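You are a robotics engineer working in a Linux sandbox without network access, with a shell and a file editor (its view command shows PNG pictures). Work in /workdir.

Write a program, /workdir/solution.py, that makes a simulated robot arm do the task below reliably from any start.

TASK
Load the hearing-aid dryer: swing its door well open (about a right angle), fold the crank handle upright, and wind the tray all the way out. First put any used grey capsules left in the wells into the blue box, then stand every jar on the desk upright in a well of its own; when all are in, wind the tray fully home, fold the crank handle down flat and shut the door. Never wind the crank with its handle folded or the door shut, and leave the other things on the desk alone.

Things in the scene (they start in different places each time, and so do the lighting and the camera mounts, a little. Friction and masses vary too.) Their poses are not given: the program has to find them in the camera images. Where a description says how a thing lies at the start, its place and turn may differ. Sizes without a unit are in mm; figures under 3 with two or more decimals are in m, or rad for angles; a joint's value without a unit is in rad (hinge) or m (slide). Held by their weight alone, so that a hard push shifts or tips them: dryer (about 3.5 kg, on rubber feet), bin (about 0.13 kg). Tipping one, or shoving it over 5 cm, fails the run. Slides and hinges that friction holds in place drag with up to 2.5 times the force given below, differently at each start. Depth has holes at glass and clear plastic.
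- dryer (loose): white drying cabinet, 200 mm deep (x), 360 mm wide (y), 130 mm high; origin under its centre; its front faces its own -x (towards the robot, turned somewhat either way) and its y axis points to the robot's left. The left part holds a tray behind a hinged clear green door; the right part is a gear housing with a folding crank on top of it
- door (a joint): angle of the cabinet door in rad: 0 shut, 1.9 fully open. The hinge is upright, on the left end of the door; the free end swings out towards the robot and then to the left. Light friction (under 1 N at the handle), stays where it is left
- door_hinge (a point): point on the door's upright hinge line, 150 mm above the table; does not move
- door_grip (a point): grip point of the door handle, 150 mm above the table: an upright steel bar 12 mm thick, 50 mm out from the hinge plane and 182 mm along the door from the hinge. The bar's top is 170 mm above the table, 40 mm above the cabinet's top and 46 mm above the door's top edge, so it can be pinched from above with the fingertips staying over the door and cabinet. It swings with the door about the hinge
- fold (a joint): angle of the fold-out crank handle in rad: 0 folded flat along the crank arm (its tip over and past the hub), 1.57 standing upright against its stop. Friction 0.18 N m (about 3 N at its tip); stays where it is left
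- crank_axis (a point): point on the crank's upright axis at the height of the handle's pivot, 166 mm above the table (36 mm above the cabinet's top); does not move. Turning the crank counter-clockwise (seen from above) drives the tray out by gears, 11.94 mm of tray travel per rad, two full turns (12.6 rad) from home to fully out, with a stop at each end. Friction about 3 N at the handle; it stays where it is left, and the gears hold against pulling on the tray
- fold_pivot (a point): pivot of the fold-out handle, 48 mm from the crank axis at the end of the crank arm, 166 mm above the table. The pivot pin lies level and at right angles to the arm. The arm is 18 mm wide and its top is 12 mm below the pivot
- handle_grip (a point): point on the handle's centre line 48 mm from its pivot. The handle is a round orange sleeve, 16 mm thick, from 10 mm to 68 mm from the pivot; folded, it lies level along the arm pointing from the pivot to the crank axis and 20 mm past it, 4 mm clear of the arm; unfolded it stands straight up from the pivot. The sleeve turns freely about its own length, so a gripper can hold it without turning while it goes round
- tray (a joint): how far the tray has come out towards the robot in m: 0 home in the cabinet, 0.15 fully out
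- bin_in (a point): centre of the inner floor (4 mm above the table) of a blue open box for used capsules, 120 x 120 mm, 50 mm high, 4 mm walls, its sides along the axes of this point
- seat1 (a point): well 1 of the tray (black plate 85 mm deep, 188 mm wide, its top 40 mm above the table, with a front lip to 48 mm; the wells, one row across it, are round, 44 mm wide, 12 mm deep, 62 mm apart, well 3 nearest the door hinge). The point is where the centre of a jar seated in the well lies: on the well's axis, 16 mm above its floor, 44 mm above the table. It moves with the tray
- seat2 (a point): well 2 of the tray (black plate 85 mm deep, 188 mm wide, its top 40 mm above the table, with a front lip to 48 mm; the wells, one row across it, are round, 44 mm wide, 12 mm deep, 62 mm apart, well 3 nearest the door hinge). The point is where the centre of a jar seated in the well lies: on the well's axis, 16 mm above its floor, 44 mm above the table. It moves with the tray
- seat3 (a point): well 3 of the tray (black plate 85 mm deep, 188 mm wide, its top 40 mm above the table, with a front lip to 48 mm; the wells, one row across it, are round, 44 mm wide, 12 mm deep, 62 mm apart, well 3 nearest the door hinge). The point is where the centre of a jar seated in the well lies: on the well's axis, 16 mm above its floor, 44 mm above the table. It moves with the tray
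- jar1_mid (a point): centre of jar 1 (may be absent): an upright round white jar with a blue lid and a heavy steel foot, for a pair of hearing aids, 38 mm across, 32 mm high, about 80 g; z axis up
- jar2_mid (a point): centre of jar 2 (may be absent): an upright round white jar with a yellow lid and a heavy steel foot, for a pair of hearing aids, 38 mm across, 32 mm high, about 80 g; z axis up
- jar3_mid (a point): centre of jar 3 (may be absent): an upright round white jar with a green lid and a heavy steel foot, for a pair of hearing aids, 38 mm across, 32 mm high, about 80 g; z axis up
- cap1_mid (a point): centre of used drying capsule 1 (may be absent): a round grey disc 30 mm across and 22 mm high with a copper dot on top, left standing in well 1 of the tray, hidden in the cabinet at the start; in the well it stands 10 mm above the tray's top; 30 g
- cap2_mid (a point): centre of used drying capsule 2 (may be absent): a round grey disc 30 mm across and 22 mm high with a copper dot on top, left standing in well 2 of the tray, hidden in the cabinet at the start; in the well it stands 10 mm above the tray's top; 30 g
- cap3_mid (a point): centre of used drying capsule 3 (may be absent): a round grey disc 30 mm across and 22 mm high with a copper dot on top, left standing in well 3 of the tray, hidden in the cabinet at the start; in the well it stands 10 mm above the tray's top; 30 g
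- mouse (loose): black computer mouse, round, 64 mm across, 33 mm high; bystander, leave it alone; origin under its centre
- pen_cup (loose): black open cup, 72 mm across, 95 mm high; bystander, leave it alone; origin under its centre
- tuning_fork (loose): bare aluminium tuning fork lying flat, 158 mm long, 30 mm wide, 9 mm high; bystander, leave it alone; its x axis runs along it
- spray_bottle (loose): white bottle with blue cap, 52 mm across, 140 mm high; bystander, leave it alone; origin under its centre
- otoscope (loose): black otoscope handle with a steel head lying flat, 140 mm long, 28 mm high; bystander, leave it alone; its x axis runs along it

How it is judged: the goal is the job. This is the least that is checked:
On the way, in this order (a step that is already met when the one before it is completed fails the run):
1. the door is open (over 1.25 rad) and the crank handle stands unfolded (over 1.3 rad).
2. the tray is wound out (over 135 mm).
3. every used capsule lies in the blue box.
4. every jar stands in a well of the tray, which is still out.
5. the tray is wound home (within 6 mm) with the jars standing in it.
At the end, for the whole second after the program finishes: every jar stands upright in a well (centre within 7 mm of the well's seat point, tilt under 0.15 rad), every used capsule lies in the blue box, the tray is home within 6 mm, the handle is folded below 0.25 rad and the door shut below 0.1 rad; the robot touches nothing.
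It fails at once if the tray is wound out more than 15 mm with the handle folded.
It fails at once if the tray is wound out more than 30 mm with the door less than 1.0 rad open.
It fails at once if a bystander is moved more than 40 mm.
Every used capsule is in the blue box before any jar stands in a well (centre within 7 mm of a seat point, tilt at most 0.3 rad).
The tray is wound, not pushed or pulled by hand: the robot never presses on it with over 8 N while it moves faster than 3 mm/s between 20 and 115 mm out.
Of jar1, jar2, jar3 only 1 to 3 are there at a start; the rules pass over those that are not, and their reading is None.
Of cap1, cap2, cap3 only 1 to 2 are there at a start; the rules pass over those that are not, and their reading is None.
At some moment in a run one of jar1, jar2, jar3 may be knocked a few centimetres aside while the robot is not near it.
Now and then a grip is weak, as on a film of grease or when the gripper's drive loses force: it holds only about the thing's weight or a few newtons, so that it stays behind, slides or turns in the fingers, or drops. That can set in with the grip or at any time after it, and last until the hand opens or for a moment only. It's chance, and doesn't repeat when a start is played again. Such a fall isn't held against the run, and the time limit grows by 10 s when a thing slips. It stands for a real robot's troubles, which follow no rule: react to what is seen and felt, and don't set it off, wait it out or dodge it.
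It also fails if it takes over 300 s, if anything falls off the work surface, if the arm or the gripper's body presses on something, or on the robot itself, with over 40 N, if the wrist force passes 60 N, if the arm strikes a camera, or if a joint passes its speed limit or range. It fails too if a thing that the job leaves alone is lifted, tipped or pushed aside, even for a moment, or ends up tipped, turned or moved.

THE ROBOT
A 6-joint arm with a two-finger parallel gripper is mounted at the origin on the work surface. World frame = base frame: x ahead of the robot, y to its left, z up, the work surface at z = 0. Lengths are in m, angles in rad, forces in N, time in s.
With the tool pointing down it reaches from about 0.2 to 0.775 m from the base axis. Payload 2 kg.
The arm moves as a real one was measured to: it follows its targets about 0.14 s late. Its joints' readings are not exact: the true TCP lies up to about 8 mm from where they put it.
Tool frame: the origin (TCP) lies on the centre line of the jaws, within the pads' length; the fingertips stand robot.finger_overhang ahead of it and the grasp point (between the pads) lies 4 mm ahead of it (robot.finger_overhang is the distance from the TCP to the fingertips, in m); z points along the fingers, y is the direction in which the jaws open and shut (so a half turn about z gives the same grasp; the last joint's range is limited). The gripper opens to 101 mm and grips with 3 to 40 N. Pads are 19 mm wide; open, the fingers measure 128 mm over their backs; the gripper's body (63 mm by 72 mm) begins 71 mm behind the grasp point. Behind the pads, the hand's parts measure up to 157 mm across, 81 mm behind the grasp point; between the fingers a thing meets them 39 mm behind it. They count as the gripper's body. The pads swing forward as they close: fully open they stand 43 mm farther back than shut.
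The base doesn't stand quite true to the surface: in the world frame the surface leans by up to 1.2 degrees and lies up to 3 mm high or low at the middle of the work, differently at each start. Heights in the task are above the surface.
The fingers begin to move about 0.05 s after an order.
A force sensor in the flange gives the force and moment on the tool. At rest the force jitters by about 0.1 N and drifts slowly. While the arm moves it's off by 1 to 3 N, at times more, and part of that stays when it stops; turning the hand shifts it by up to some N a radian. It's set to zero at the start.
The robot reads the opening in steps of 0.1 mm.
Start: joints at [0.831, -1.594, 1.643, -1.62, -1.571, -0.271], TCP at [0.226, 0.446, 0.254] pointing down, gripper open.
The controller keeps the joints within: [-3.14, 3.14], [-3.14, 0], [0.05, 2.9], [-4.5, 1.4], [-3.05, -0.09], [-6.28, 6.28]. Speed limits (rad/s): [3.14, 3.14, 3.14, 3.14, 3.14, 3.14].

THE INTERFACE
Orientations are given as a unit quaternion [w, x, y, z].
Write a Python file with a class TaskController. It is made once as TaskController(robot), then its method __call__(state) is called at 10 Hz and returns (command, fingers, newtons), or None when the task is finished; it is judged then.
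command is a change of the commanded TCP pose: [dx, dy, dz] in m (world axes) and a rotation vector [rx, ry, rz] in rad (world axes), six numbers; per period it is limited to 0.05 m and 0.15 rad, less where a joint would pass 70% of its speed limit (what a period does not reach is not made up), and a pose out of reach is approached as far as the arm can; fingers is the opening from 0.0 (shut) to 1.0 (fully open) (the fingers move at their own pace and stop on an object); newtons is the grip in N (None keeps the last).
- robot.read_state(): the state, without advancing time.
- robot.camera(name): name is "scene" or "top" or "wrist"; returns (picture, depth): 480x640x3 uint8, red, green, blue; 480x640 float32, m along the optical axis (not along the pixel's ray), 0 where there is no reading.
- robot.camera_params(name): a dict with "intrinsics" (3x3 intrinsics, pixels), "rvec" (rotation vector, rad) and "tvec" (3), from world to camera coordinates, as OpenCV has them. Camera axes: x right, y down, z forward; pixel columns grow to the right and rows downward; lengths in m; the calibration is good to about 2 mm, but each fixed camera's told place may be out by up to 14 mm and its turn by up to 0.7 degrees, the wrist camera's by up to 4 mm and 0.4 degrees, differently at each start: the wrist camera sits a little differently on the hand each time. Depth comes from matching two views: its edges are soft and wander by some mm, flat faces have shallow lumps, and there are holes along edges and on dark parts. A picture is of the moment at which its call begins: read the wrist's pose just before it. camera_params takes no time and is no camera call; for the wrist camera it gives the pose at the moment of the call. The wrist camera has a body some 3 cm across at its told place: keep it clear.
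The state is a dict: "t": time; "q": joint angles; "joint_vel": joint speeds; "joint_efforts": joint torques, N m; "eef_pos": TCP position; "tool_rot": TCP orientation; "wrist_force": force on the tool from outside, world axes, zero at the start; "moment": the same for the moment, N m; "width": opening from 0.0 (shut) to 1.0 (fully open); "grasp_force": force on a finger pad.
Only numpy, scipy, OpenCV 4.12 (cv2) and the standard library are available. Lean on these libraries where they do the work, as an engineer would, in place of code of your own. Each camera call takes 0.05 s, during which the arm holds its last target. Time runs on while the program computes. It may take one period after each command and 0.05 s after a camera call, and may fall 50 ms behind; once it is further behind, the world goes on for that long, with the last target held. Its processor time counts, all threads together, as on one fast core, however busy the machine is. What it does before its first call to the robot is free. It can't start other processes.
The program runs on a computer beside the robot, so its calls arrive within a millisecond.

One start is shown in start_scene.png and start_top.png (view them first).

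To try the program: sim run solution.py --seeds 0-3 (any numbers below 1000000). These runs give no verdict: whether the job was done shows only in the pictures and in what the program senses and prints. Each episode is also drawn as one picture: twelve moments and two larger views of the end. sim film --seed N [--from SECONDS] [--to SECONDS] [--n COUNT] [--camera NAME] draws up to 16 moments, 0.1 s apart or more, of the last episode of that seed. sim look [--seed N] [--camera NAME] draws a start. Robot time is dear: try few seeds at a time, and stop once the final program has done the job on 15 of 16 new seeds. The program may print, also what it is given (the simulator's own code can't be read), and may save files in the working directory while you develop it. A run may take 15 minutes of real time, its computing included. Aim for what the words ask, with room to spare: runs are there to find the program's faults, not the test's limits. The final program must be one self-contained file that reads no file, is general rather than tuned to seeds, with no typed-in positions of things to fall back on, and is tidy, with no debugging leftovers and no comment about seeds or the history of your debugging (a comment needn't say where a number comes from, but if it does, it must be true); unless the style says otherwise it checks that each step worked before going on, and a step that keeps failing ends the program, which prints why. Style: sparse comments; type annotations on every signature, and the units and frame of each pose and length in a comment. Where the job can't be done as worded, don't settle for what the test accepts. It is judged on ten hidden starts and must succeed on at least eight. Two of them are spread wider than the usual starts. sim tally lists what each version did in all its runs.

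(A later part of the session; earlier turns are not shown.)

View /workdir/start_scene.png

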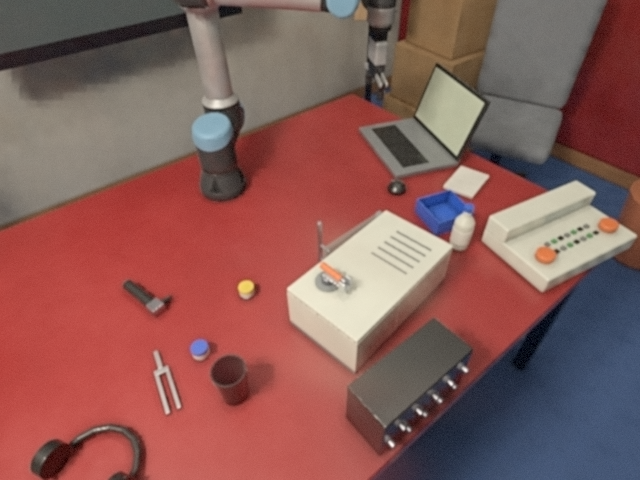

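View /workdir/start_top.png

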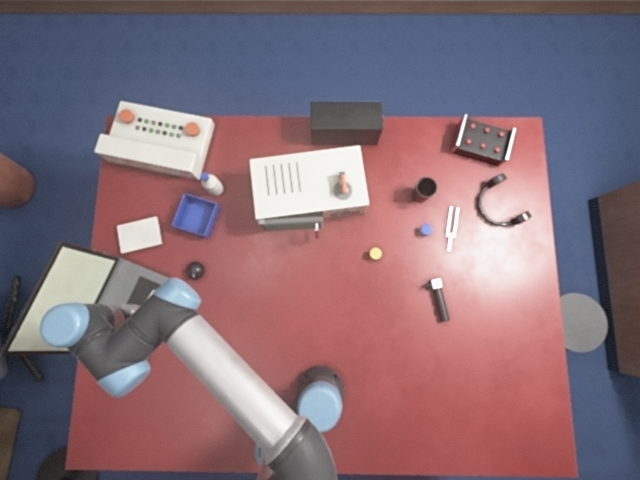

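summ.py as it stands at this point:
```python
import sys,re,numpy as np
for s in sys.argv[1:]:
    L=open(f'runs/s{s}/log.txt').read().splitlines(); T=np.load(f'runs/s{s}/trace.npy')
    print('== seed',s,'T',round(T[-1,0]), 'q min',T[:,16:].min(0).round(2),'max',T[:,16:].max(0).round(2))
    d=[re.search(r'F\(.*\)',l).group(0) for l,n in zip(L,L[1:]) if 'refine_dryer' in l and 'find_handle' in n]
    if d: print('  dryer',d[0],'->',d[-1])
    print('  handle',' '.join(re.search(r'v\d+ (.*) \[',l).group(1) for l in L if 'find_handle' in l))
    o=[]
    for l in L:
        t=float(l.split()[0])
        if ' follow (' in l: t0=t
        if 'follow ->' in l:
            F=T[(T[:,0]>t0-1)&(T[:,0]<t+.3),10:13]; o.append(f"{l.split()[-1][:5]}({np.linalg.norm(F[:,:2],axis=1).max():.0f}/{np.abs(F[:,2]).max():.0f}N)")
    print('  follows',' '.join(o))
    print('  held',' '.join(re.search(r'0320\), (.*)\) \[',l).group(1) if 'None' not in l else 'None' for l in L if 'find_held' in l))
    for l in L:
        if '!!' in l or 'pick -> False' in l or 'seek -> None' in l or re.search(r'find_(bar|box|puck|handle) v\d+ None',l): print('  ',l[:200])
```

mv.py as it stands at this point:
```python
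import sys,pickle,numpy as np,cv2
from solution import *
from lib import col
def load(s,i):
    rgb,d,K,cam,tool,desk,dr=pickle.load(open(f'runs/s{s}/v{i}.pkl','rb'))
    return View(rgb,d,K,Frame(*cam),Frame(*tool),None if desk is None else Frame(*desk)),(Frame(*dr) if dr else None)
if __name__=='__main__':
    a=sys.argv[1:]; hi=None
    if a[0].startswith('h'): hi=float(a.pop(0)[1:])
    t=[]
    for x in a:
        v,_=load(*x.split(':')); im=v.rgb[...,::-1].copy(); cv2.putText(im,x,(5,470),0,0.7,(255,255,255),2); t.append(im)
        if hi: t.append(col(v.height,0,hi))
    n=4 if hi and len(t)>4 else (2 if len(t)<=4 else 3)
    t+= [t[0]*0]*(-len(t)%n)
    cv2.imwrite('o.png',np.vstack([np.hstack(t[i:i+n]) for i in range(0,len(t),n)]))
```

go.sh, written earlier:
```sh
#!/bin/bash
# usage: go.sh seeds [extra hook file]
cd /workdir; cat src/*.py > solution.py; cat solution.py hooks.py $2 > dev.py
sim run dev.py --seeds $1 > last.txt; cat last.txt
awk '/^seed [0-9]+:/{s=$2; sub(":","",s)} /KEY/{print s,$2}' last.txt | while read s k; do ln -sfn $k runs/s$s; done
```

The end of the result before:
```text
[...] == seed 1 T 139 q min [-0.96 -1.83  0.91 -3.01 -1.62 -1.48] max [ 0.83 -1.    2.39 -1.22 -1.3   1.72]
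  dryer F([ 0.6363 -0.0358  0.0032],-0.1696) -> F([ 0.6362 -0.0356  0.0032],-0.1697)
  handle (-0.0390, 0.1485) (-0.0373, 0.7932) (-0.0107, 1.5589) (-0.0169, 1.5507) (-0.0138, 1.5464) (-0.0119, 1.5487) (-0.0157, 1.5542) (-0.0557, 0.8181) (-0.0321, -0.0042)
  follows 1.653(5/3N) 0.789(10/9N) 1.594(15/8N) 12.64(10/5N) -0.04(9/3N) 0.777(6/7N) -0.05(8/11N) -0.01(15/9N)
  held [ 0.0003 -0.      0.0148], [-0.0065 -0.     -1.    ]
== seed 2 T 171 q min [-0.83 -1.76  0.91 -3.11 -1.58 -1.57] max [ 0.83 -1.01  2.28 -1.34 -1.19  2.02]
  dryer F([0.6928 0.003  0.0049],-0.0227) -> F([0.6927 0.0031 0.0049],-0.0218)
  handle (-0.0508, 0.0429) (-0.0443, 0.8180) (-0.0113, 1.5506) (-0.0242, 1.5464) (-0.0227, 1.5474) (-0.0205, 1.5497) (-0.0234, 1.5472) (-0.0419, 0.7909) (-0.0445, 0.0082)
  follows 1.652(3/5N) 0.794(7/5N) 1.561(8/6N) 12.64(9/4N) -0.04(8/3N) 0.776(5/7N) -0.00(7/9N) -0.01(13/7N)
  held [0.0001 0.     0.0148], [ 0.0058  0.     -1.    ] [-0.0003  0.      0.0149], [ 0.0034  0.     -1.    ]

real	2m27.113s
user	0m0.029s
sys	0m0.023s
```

```bash
cd /workdir; sed -n '/empty_wells ()/,/load_jars ->/p' runs/s2/log.txt | cut -c1-170
```

View /workdir/pics/film_17_2.png

```text
  53.0 empty_wells ()
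  55.7     find_wells v10 [[0.5053 0.1331 0.0338] [0.5039 0.0711 0.0329] [0.5024 0.0091 0.032 ]] [0.00s]
  55.7     find_puck v10 ((0.0150, 0.0220), [0.5032 0.0117 0.0436], [-0.0219 -0.0108  0.9997]) [0.05s]
  55.7     find_puck v10 ((0.0150, 0.0220), [0.5027 0.0734 0.0444], [-0.0177  0.001   0.9998]) [0.04s]
  55.7 seek ([0.5032 0.0117 0.0436], None)
  56.3     find_wells v11 [[0.5055 0.1335 0.0338] [0.5041 0.0715 0.0329] [0.5026 0.0096 0.0319]] [0.00s]
  56.3     find_puck v11 ((0.0150, 0.0220), [0.5036 0.011  0.0435], [-0.0026 -0.0108  0.9999]) [0.04s]
  56.3     find_puck v11 ((0.0150, 0.0220), [0.5025 0.0734 0.0444], [-0.0046  0.0047  1.    ]) [0.05s]
  56.3 seek -> (., ((0.0150, 0.0220), [0.5036 0.011  0.0435], [-0.0026 -0.0108  0.9999]))
  56.3 pick (., ((0.0150, 0.0220), [0.5036 0.011  0.0435], [-0.0026 -0.0108  0.9999]))
  59.7 pick -> True
  59.7 put_in_box ([])
  60.0 seek ([0.5028 0.0106 0.0815], None)
  61.3     find_wells v12 [[0.5055 0.1329 0.0338] [0.5041 0.0709 0.0329] [0.5026 0.009  0.0319]] [0.01s]
  61.3     find_puck v12 ((0.0150, 0.0220), [0.5036 0.011  0.0436], [-0.0235 -0.0259  0.9994]) [0.04s]
  61.3     find_puck v12 ((0.0150, 0.0220), [0.5028 0.0733 0.0445], [-0.0215 -0.0054  0.9998]) [0.05s]
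  61.3 seek -> (., ((0.0150, 0.0220), [0.5036 0.011  0.0436], [-0.0235 -0.0259  0.9994]))
  61.3 pick (., ((0.0150, 0.0220), [0.5036 0.011  0.0436], [-0.0235 -0.0259  0.9994]))
  64.7 pick -> True
  64.7 put_in_box ([])
  69.5 put_in_box -> None
  69.5 see_box ()
  71.2     find_box v13 F([0.5555 0.4136 0.01  ],0.0450) [0.01s]
  71.2 see_box -> arr(184, 2)
  71.2 seek ([0.5027 0.0734 0.0444], None)
  73.7     find_wells v14 [[0.5053 0.1334 0.0338] [0.5038 0.0714 0.0329] [0.5024 0.0094 0.032 ]] [0.01s]
  73.7     find_puck v14 ((0.0150, 0.0220), [0.5021 0.0735 0.0444], [-0.034  -0.0057  0.9994]) [0.04s]
  73.7 seek -> (., ((0.0150, 0.0220), [0.5021 0.0735 0.0444], [-0.034  -0.0057  0.9994]))
  73.7 pick (., ((0.0150, 0.0220), [0.5021 0.0735 0.0444], [-0.034  -0.0057  0.9994]))
  78.0 pick -> True
  78.0 put_in_box (arr(184, 2))
  82.7 put_in_box -> None
  82.7 see_box ()
  84.3     find_box v15 F([0.5564 0.4135 0.01  ],0.0426) [0.01s]
  84.3 see_box -> arr(384, 2)
  86.9     find_wells v16 [[0.5053 0.1335 0.0338] [0.5038 0.0715 0.0329] [0.5024 0.0096 0.032 ]] [0.01s]
  86.9 empty_wells -> 2
  86.9 load_jars ()
  86.9 free_wells ()
  87.3     find_wells v17 [[0.5051 0.1335 0.0338] [0.5036 0.0715 0.0329] [0.5022 0.0095 0.032 ]] [0.01s]
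  87.3 free_wells -> ([0.5051 0.1335 0.0338], [0.5036 0.0715 0.0329], [0.5022 0.0095 0.032 ])
  87.3 seek ([ 0.4515 -0.1054  0.0162], yellow)
  88.8     find_puck v18 ((0.0190, 0.0320), [ 0.4504 -0.109   0.0184], [-0.0214 -0.0019  0.9998]) [0.05s]
  88.8 seek -> (., ((0.0190, 0.0320), [ 0.4504 -0.109   0.0184], [-0.0214 -0.0019  0.9998]))
  88.8 pick (., ((0.0190, 0.0320), [ 0.4504 -0.109   0.0184], [-0.0214 -0.0019  0.9998]))
  92.5 pick -> True
  92.5 seat_jar ([0.5051 0.1335 0.0338])
  95.1     find_held_jar v19 ((0.0190, 0.0320), [0.0001 0.     0.0148], [ 0.0058  0.     -1.    ]) [0.02s]
  98.1 seat_jar -> None
  98.1 free_wells ()
  99.6     find_wells v20 [[0.5051 0.1336 0.0338] [0.5037 0.0717 0.0329] [0.5023 0.0097 0.032 ]] [0.01s]
  99.6 free_wells -> ([0.5037 0.0717 0.0329], [0.5023 0.0097 0.032 ])
  99.6 seek ([ 0.4494 -0.2818  0.0145], green)
 101.9     find_puck v21 ((0.0190, 0.0320), [ 0.4232 -0.2531  0.016 ], [-0.0114  0.0044  0.9999]) [0.06s]
 102.8     find_puck v22 ((0.0190, 0.0320), [ 0.4231 -0.2532  0.0165], [-0.0168  0.0003  0.9999]) [0.05s]
 102.8 seek -> (., ((0.0190, 0.0320), [ 0.4231 -0.2532  0.0165], [-0.0168  0.0003  0.9999]))
 102.8 pick (., ((0.0190, 0.0320), [ 0.4231 -0.2532  0.0165], [-0.0168  0.0003  0.9999]))
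 106.6 pick -> True
 106.6 seat_jar ([0.5037 0.0717 0.0329])
 107.0 seek ([ 0.4224 -0.2536  0.0616], green)
 108.7     find_puck v23 ((0.0190, 0.0320), [ 0.42   -0.2534  0.0164], [-0.0077  0.0004  1.    ]) [0.04s]
 108.7 seek -> (., ((0.0190, 0.0320), [ 0.42   -0.2534  0.0164], [-0.0077  0.0004  1.    ]))
 108.7 pick (., ((0.0190, 0.0320), [ 0.42   -0.2534  0.0164], [-0.0077  0.0004  1.    ]))
 112.4 pick -> True
 112.4 seat_jar ([0.5037 0.0717 0.0329])
 115.4     find_held_jar v24 ((0.0190, 0.0320), [-0.0003  0.      0.0149], [ 0.0034  0.     -1.    ]) [0.02s]
 118.3 seat_jar -> None
 118.3 free_wells ()
 119.8     find_wells v25 [[0.5051 0.1339 0.0338] [0.5036 0.072  0.0329] [0.5022 0.01   0.032 ]] [0.01s]
 119.8 free_wells -> ([0.5022 0.01   0.032 ])
 119.8 load_jars -> None
```

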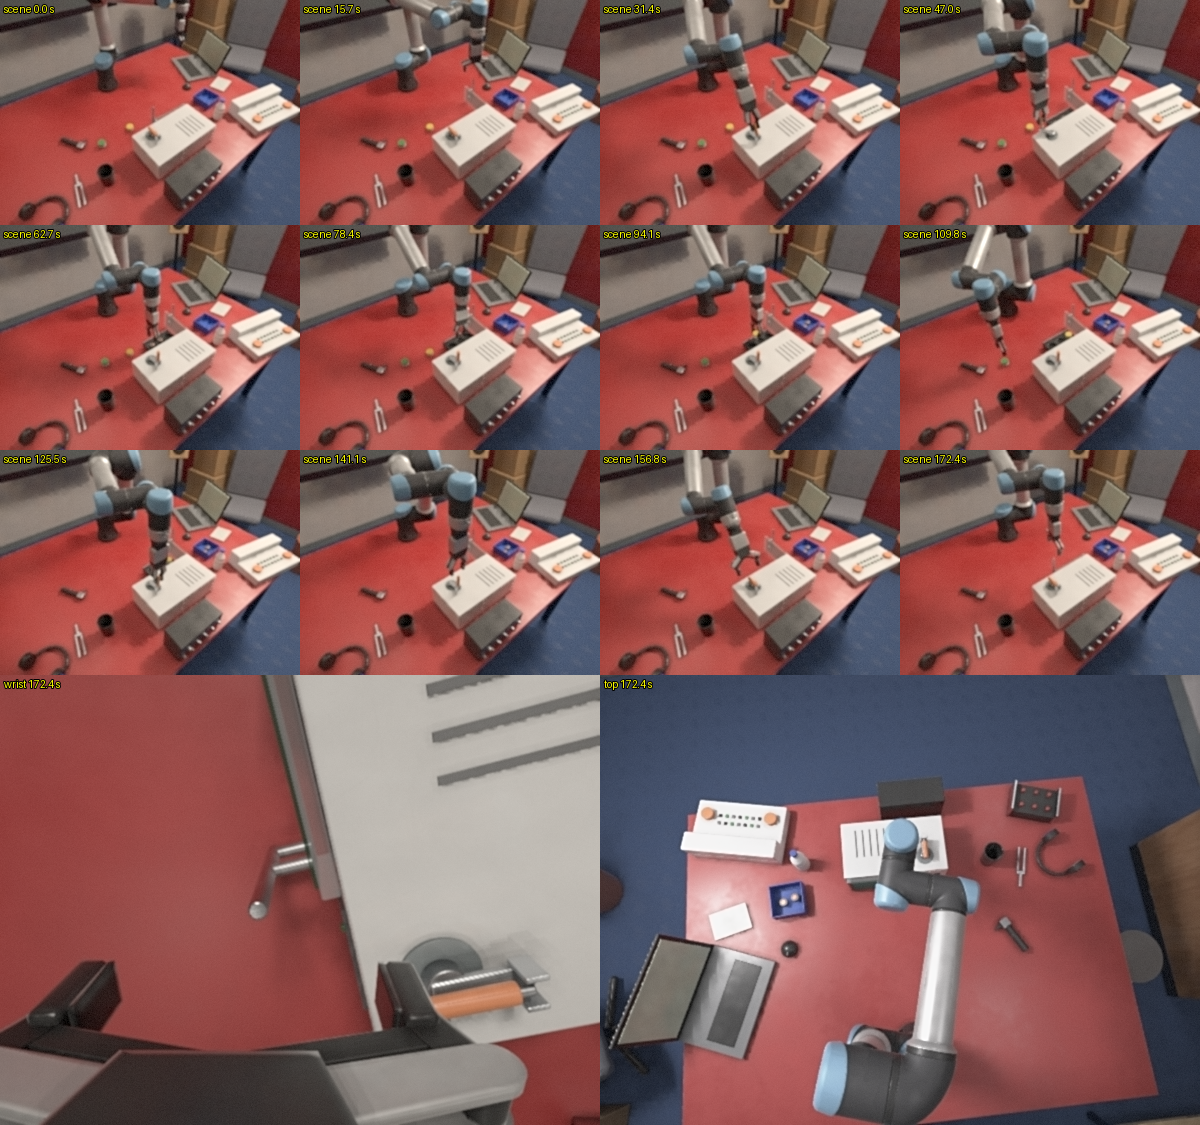

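```bash
cd /workdir; cat > inject.py <<'E'

# ---- fault injection (development only) ----
_rng=np.random.default_rng(); _I={'n':0,'at':None,'open':0,'count':0}
TRIES=7
_st=Arm.step
def _step(s,pose):
    if s.load:
        if _I['n']==0:
            _I['count']+=1
            _I['at']=(int(_rng.integers(7,30)) if s.load==CAPSULE else int(_rng.integers(12,32))) if _I['count']%2==1 else None
        _I['n']+=1
        if _I['n']==_I['at']: _I['open']=3; _I['w']=(2*s.load.radius+0.003)/MAX_GAP; _say('!! inject drop',_G['c'].dryer.to_local(s.state['eef_pos']))
    else: _I['n']=0
    if _I['open']:
        _I['open']-=1; s.opening=_I['w'] if _I['open'] else 0.0
    yield from _st(s,pose)
Arm.step=_step
def _run(self):
    yield from self.survey()
    yield from self.swing_door(DOOR_OPEN)
    yield from self.wind(CRANK_OUT)
    print('caps',(yield from self.empty_wells()))
    yield from self.load_jars()
    print('loaded',len(self.jars))
_TC.run=_run
E
time ./go.sh 7-10 inject.py; python3 summ.py 7 8 9 10
```

```text
seed 7: ran (131.02 s, 1.32 s of it while the program computed)
  peaks (forces smoothed over 0.04 s; joint_speed as a share of its limit): {'wrist_N': 9.19, 'joint_speed': 0.52}
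  printed:
    KEY 324357
    A capsule slipped from the fingers
    caps 1
    The blue jar slipped from the fingers
    The yellow jar slipped from the fingers
    loaded 3
seed 8: ran (100.65 s, 0.8 s of it while the program computed)
  peaks (forces smoothed over 0.04 s; joint_speed as a share of its limit): {'wrist_N': 8.96, 'joint_speed': 0.55}
  printed:
    KEY 245865
    A capsule slipped from the fingers
    caps 1
    The green jar slipped from the fingers
    loaded 1
seed 9: ran (135.26 s, 1.51 s of it while the program computed)
  peaks (forces smoothed over 0.04 s; joint_speed as a share of its limit): {'wrist_N': 8.78, 'joint_speed': 0.56}
  printed:
    KEY 368807
    A capsule slipped from the fingers
    A capsule slipped from the fingers
    A capsule slipped from the fingers
    caps 2
    The blue jar slipped from the fingers
    loaded 2
seed 10: ran (150.46 s, 1.01 s of it while the program computed)
  peaks (forces smoothed over 0.04 s; joint_speed as a share of its limit): {'wrist_N': 9.38, 'joint_speed': 0.5}
  printed:
    KEY 121209
    A capsule slipped from the fingers
    Stopped: a capsule could not be brought into the box
seed 7 drawn, picture: /workdir/pics/film_21_7.png
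seed 8 drawn, picture: /workdir/pics/film_21_8.png
seed 9 drawn, picture: /workdir/pics/film_21_9.png
seed 10 drawn, picture: /workdir/pics/film_21_10.png
4 run
== seed 7 T 130 q min [-1.02 -1.9   1.03 -2.64 -1.6  -1.49] max [ 0.83 -1.14  2.25 -1.28 -1.33  2.32]
  dryer F([ 0.6225 -0.0281  0.0079],-0.1551) -> F([ 0.6227 -0.0281  0.0079],-0.1545)
  handle (-0.0363, 0.1319) (-0.0575, 0.8111) (-0.0151, 1.5430) (-0.0190, 1.5363)
  follows 1.652(4/6N) 0.794(8/6N) 1.570(9/6N) 12.63(10/4N)
  held [ 0.0006 -0.      0.0147], [ 0.0066 -0.     -1.    ] [ 0.0002 -0.      0.0148], [ 0.0116  0.     -0.9999]
     61.2 !! inject drop [-0.1995  0.1464  0.1801]
     87.8 !! inject drop [-0.1904 -0.0079  0.105 ]
    111.0 !! inject drop [-0.1896  0.0418  0.1049]
== seed 8 T 99 q min [-0.89 -1.84  0.96 -2.87 -1.61 -1.59] max [ 0.83 -1.03  2.25 -1.36 -1.2   3.42]
  dryer F([0.6542 0.0991 0.0044],0.1549) -> F([0.6545 0.0989 0.0045],0.1534)
  handle (-0.0173, 0.0157) (-0.0211, 0.8163) (0.0046, 1.5491) (0.0039, 1.5407)
  follows 1.652(4/6N) 0.788(5/7N) 1.561(10/9N) 12.64(8/4N)
  held [-0.     -0.      0.0151], [ 0.0059 -0.     -0.9999]
     85.1 !! inject drop [-0.2043 -0.2487  0.1051]
== seed 9 T 134 q min [-0.89 -1.9   0.95 -2.89 -1.61 -1.58] max [ 0.83 -1.08  2.39 -1.36 -1.26  3.31]
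  dryer F([0.6656 0.0053 0.0038],0.0072) -> F([0.6662 0.0053 0.004 ],0.0067)
  handle (-0.0639, 0.0309) (-0.0805, 0.8210) (-0.0325, 1.5362) (-0.0282, 1.5315)
  follows 1.652(7/2N) 0.792(10/6N) 1.562(9/8N) 12.64(10/4N)
  held [-0.0003 -0.      0.0154], [ 0.0146  0.     -0.9998] [-0.0009 -0.      0.0158], [ 0.0042  0.     -1.    ]
     62.2 !! inject drop [-0.1943  0.3489  0.18  ]
     79.6 !! inject drop [-0.1713  0.3275  0.18  ]
     86.8 seek -> None
    117.4 !! inject drop [-0.1759 -0.1612  0.105 ]
== seed 10 T 149 q min [-0.7  -1.99  0.96 -2.66 -1.62 -1.85] max [ 0.83 -1.09  2.17 -1.36 -1.07  2.37]
  dryer F([ 0.6395 -0.0256  0.0048],0.1448) -> F([ 0.6402 -0.0253  0.0047],0.1447)
  handle (-0.0437, 0.0859) (-0.0527, 0.8023) (-0.0153, 1.5508) (-0.0216, 1.5381)
  follows 1.650(5/3N) 0.789(5/4N) 1.557(6/6N) 12.64(9/4N)
  held 
     62.2 !! inject drop [-0.1385  0.1637  0.2151]
     86.7 seek -> None
     95.9 seek -> None
    106.2 seek -> None
    116.4 seek -> None
    126.7 seek -> None
    136.9 seek -> None
    147.2 seek -> None

real	2m20.436s
user	0m0.045s
sys	0m0.008s
```

```bash
cd /workdir; for s in 7 9; do sed -n '/empty_wells ()/,/load_jars ->/p' runs/s$s/log.txt | grep -E 'inject|seek|pick ->|see_box ->|free_wells ->' | cut -c1-150; echo; done;  sed -n '/empty_wells ()/,$p' runs/s10/log.txt | head -30 | cut -c1-150; sim film --seed 10 --from 62 --to 63.5 --n 8 --camera wrist; python3 mv.py 10:12 10:13 10:14 10:15 10:16 10:17 10:18 10:19 10:20; ls -t pics | head -1
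```

View /workdir/o.png

```text
  55.0 seek ([0.4453 0.0691 0.0468], None)
  55.5 seek -> (., ((0.0150, 0.0220), [0.4456 0.0688 0.0469], [-0.0052 -0.0214  0.9998]))
  59.8 pick -> True
  61.2 !! inject drop [-0.1995  0.1464  0.1801]
  61.6 seek ([0.4467 0.2572 0.188 ], None)
  66.7 seek -> (., ((0.0150, 0.0220), [0.4242 0.0706 0.0581], [-0.0347 -0.0105  0.9993]))
  69.9 pick -> True
  76.2 see_box -> arr(197, 2)
  79.3 free_wells -> ([0.4551 0.1263 0.0367], [0.4456 0.0651 0.0353], [0.4361 0.0038 0.0338])
  79.3 seek ([ 0.4124 -0.1189  0.0189], blue)
  81.4 seek -> (., ((0.0190, 0.0320), [ 0.4125 -0.1225  0.0202], [-0.0352 -0.0192  0.9992]))
  86.4 pick -> True
  87.8 !! inject drop [-0.1904 -0.0079  0.105 ]
  89.4 free_wells -> ([0.4553 0.1265 0.0368], [0.4458 0.0653 0.0353], [0.4363 0.004  0.0338])
  89.4 seek ([0.448  0.0906 0.1109], blue)
  90.4 seek -> (., ((0.0190, 0.0320), [0.4382 0.0352 0.063 ], [-0.02   -0.0217  0.9996]))
  93.4 pick -> True
  99.6 free_wells -> ([0.4455 0.0653 0.0352], [0.436  0.004  0.0337])
  99.6 seek ([ 0.419  -0.3022  0.0169], yellow)
 104.7 seek -> (., ((0.0190, 0.0320), [ 0.3718 -0.3318  0.0167], [-0.0271 -0.0228  0.9994]))
 108.5 pick -> True
 111.0 !! inject drop [-0.1896  0.0418  0.1049]
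 113.0 free_wells -> ([0.4359 0.0043 0.0338])
 113.0 seek ([ 0.528  -0.3396  0.0197], green)
 117.4 seek -> (., ((0.0190, 0.0320), [ 0.5291 -0.337   0.0185], [-0.0166 -0.0128  0.9998]))
 121.2 pick -> True
 129.7 free_wells -> ()

  55.7 seek ([0.4777 0.009  0.0446], None)
  56.3 seek -> (., ((0.0150, 0.0220), [0.4781 0.0091 0.0444], [0.004  0.0075 1.    ]))
  59.7 pick -> True
  62.2 !! inject drop [-0.1943  0.3489  0.18  ]
  62.6 seek ([0.4679 0.3806 0.173 ], None)
  67.5 seek -> (., ((0.0150, 0.0220), [0.476  0.0667 0.0437], [-0.0074  0.0151  0.9999]))
  71.5 pick -> True
  71.8 seek ([0.4758 0.0671 0.0822], None)
  73.5 seek -> (., ((0.0150, 0.0220), [0.4765 0.0662 0.0439], [0.0064 0.0072 1.    ]))
  77.5 pick -> True
  79.6 !! inject drop [-0.1713  0.3275  0.18  ]
  80.0 seek ([0.4935 0.3655 0.1733], None)
  86.8 seek -> None
  88.7 see_box -> arr(321, 2)
  92.7 free_wells -> ([0.4735 0.1291 0.0319], [0.4739 0.0671 0.0326], [0.4744 0.0051 0.0332])
  92.7 seek ([ 0.3794 -0.2048  0.0213], yellow)
  95.9 seek -> (., ((0.0190, 0.0320), [ 0.3225 -0.1683  0.0242], [0.0147 0.0238 0.9996]))
  99.7 pick -> True
 107.1 free_wells -> ([0.474  0.0673 0.0326], [0.4744 0.0053 0.0332])
 107.1 seek ([ 0.5135 -0.4131  0.0394], blue)
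 111.5 seek -> (., ((0.0190, 0.0320), [ 0.5101 -0.4215  0.0246], [0.0109 0.0169 0.9998]))
 115.3 pick -> True
 117.4 !! inject drop [-0.1759 -0.1612  0.105 ]
 119.2 free_wells -> ([0.4738 0.0672 0.0326], [0.4742 0.0052 0.0333])
 119.2 seek ([ 0.4825 -0.0458  0.1086], blue)
 121.7 seek -> (., ((0.0190, 0.0320), [ 0.4837 -0.0998  0.0223], [-0.0002  0.0197  0.9998]))
 127.4 pick -> True
 133.9 free_wells -> ([0.4745 0.0056 0.0333])

  52.8 empty_wells ()
  55.5     find_wells v10 [[ 0.4351  0.0704  0.0352] [ 0.444   0.0091  0.0348] [ 0.453  -0.0523  0.0345]] [0.01s]
  55.5     find_puck v10 ((0.0150, 0.0220), [ 0.4532 -0.0503  0.0459], [ 0.0151 -0.0158  0.9998]) [0.05s]
  55.5     find_puck v10 ((0.0150, 0.0220), [0.4335 0.0733 0.0465], [-0.0016 -0.0185  0.9998]) [0.05s]
  55.5 seek ([ 0.4532 -0.0503  0.0459], None)
  56.1     find_wells v11 [[ 0.4354  0.0704  0.0352] [ 0.4443  0.009   0.0348] [ 0.4533 -0.0523  0.0345]] [0.01s]
  56.1     find_puck v11 ((0.0150, 0.0220), [ 0.4524 -0.0497  0.0458], [-0.017  -0.0009  0.9999]) [0.04s]
  56.1     find_puck v11 ((0.0150, 0.0220), [0.4333 0.0731 0.0466], [0.0149 0.0044 0.9999]) [0.06s]
  56.1 seek -> (., ((0.0150, 0.0220), [ 0.4524 -0.0497  0.0458], [-0.017  -0.0009  0.9999]))
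  56.1 pick (., ((0.0150, 0.0220), [ 0.4524 -0.0497  0.0458], [-0.017  -0.0009  0.9999]))
  60.2 pick -> True
  60.2 put_in_box ([])
  62.2 !! inject drop [-0.1385  0.1637  0.2151]
  62.6 seek ([0.4975 0.229  0.2217], None)
  63.9     find_puck v12 ((0.0150, 0.0220), [0.5052 0.1602 0.0215], [ 0.9929 -0.1186  0.013 ]) [0.03s]
  65.0     find_puck v13 ((0.0150, 0.0220), [0.4315 0.0755 0.0452], [-0.0302 -0.0094  0.9995]) [0.03s]
  66.6     find_wells v14 [[ 0.4351  0.0706  0.0352] [ 0.444   0.0092  0.0348] [ 0.453  -0.0521  0.0345]] [0.01s]
  66.6     find_puck v14 ((0.0150, 0.0220), [0.4336 0.0732 0.0466], [-0.0073 -0.0136  0.9999]) [0.05s]
  66.6 seek -> (., ((0.0150, 0.0220), [0.4336 0.0732 0.0466], [-0.0073 -0.0136  0.9999]))
  66.6 pick (., ((0.0150, 0.0220), [0.4336 0.0732 0.0466], [-0.0073 -0.0136  0.9999]))
  69.8 pick -> True
  69.8 put_in_box ([])
  74.1 put_in_box -> None
  74.1 see_box ()
  75.8     find_box v15 F([0.5003 0.3438 0.0084],-0.3873) [0.01s]
  75.8 see_box -> arr(186, 2)
  75.8 seek ([0.4335 0.0733 0.0465], None)
  78.3     find_wells v16 [[ 0.4352  0.0703  0.0352] [ 0.4441  0.0089  0.0349] [ 0.453  -0.0524  0.0345]] [0.01s]
  86.7 seek -> None
  86.7 see_box ()
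picture: /workdir/pics/part_0_10.png
part_0_10.png
```

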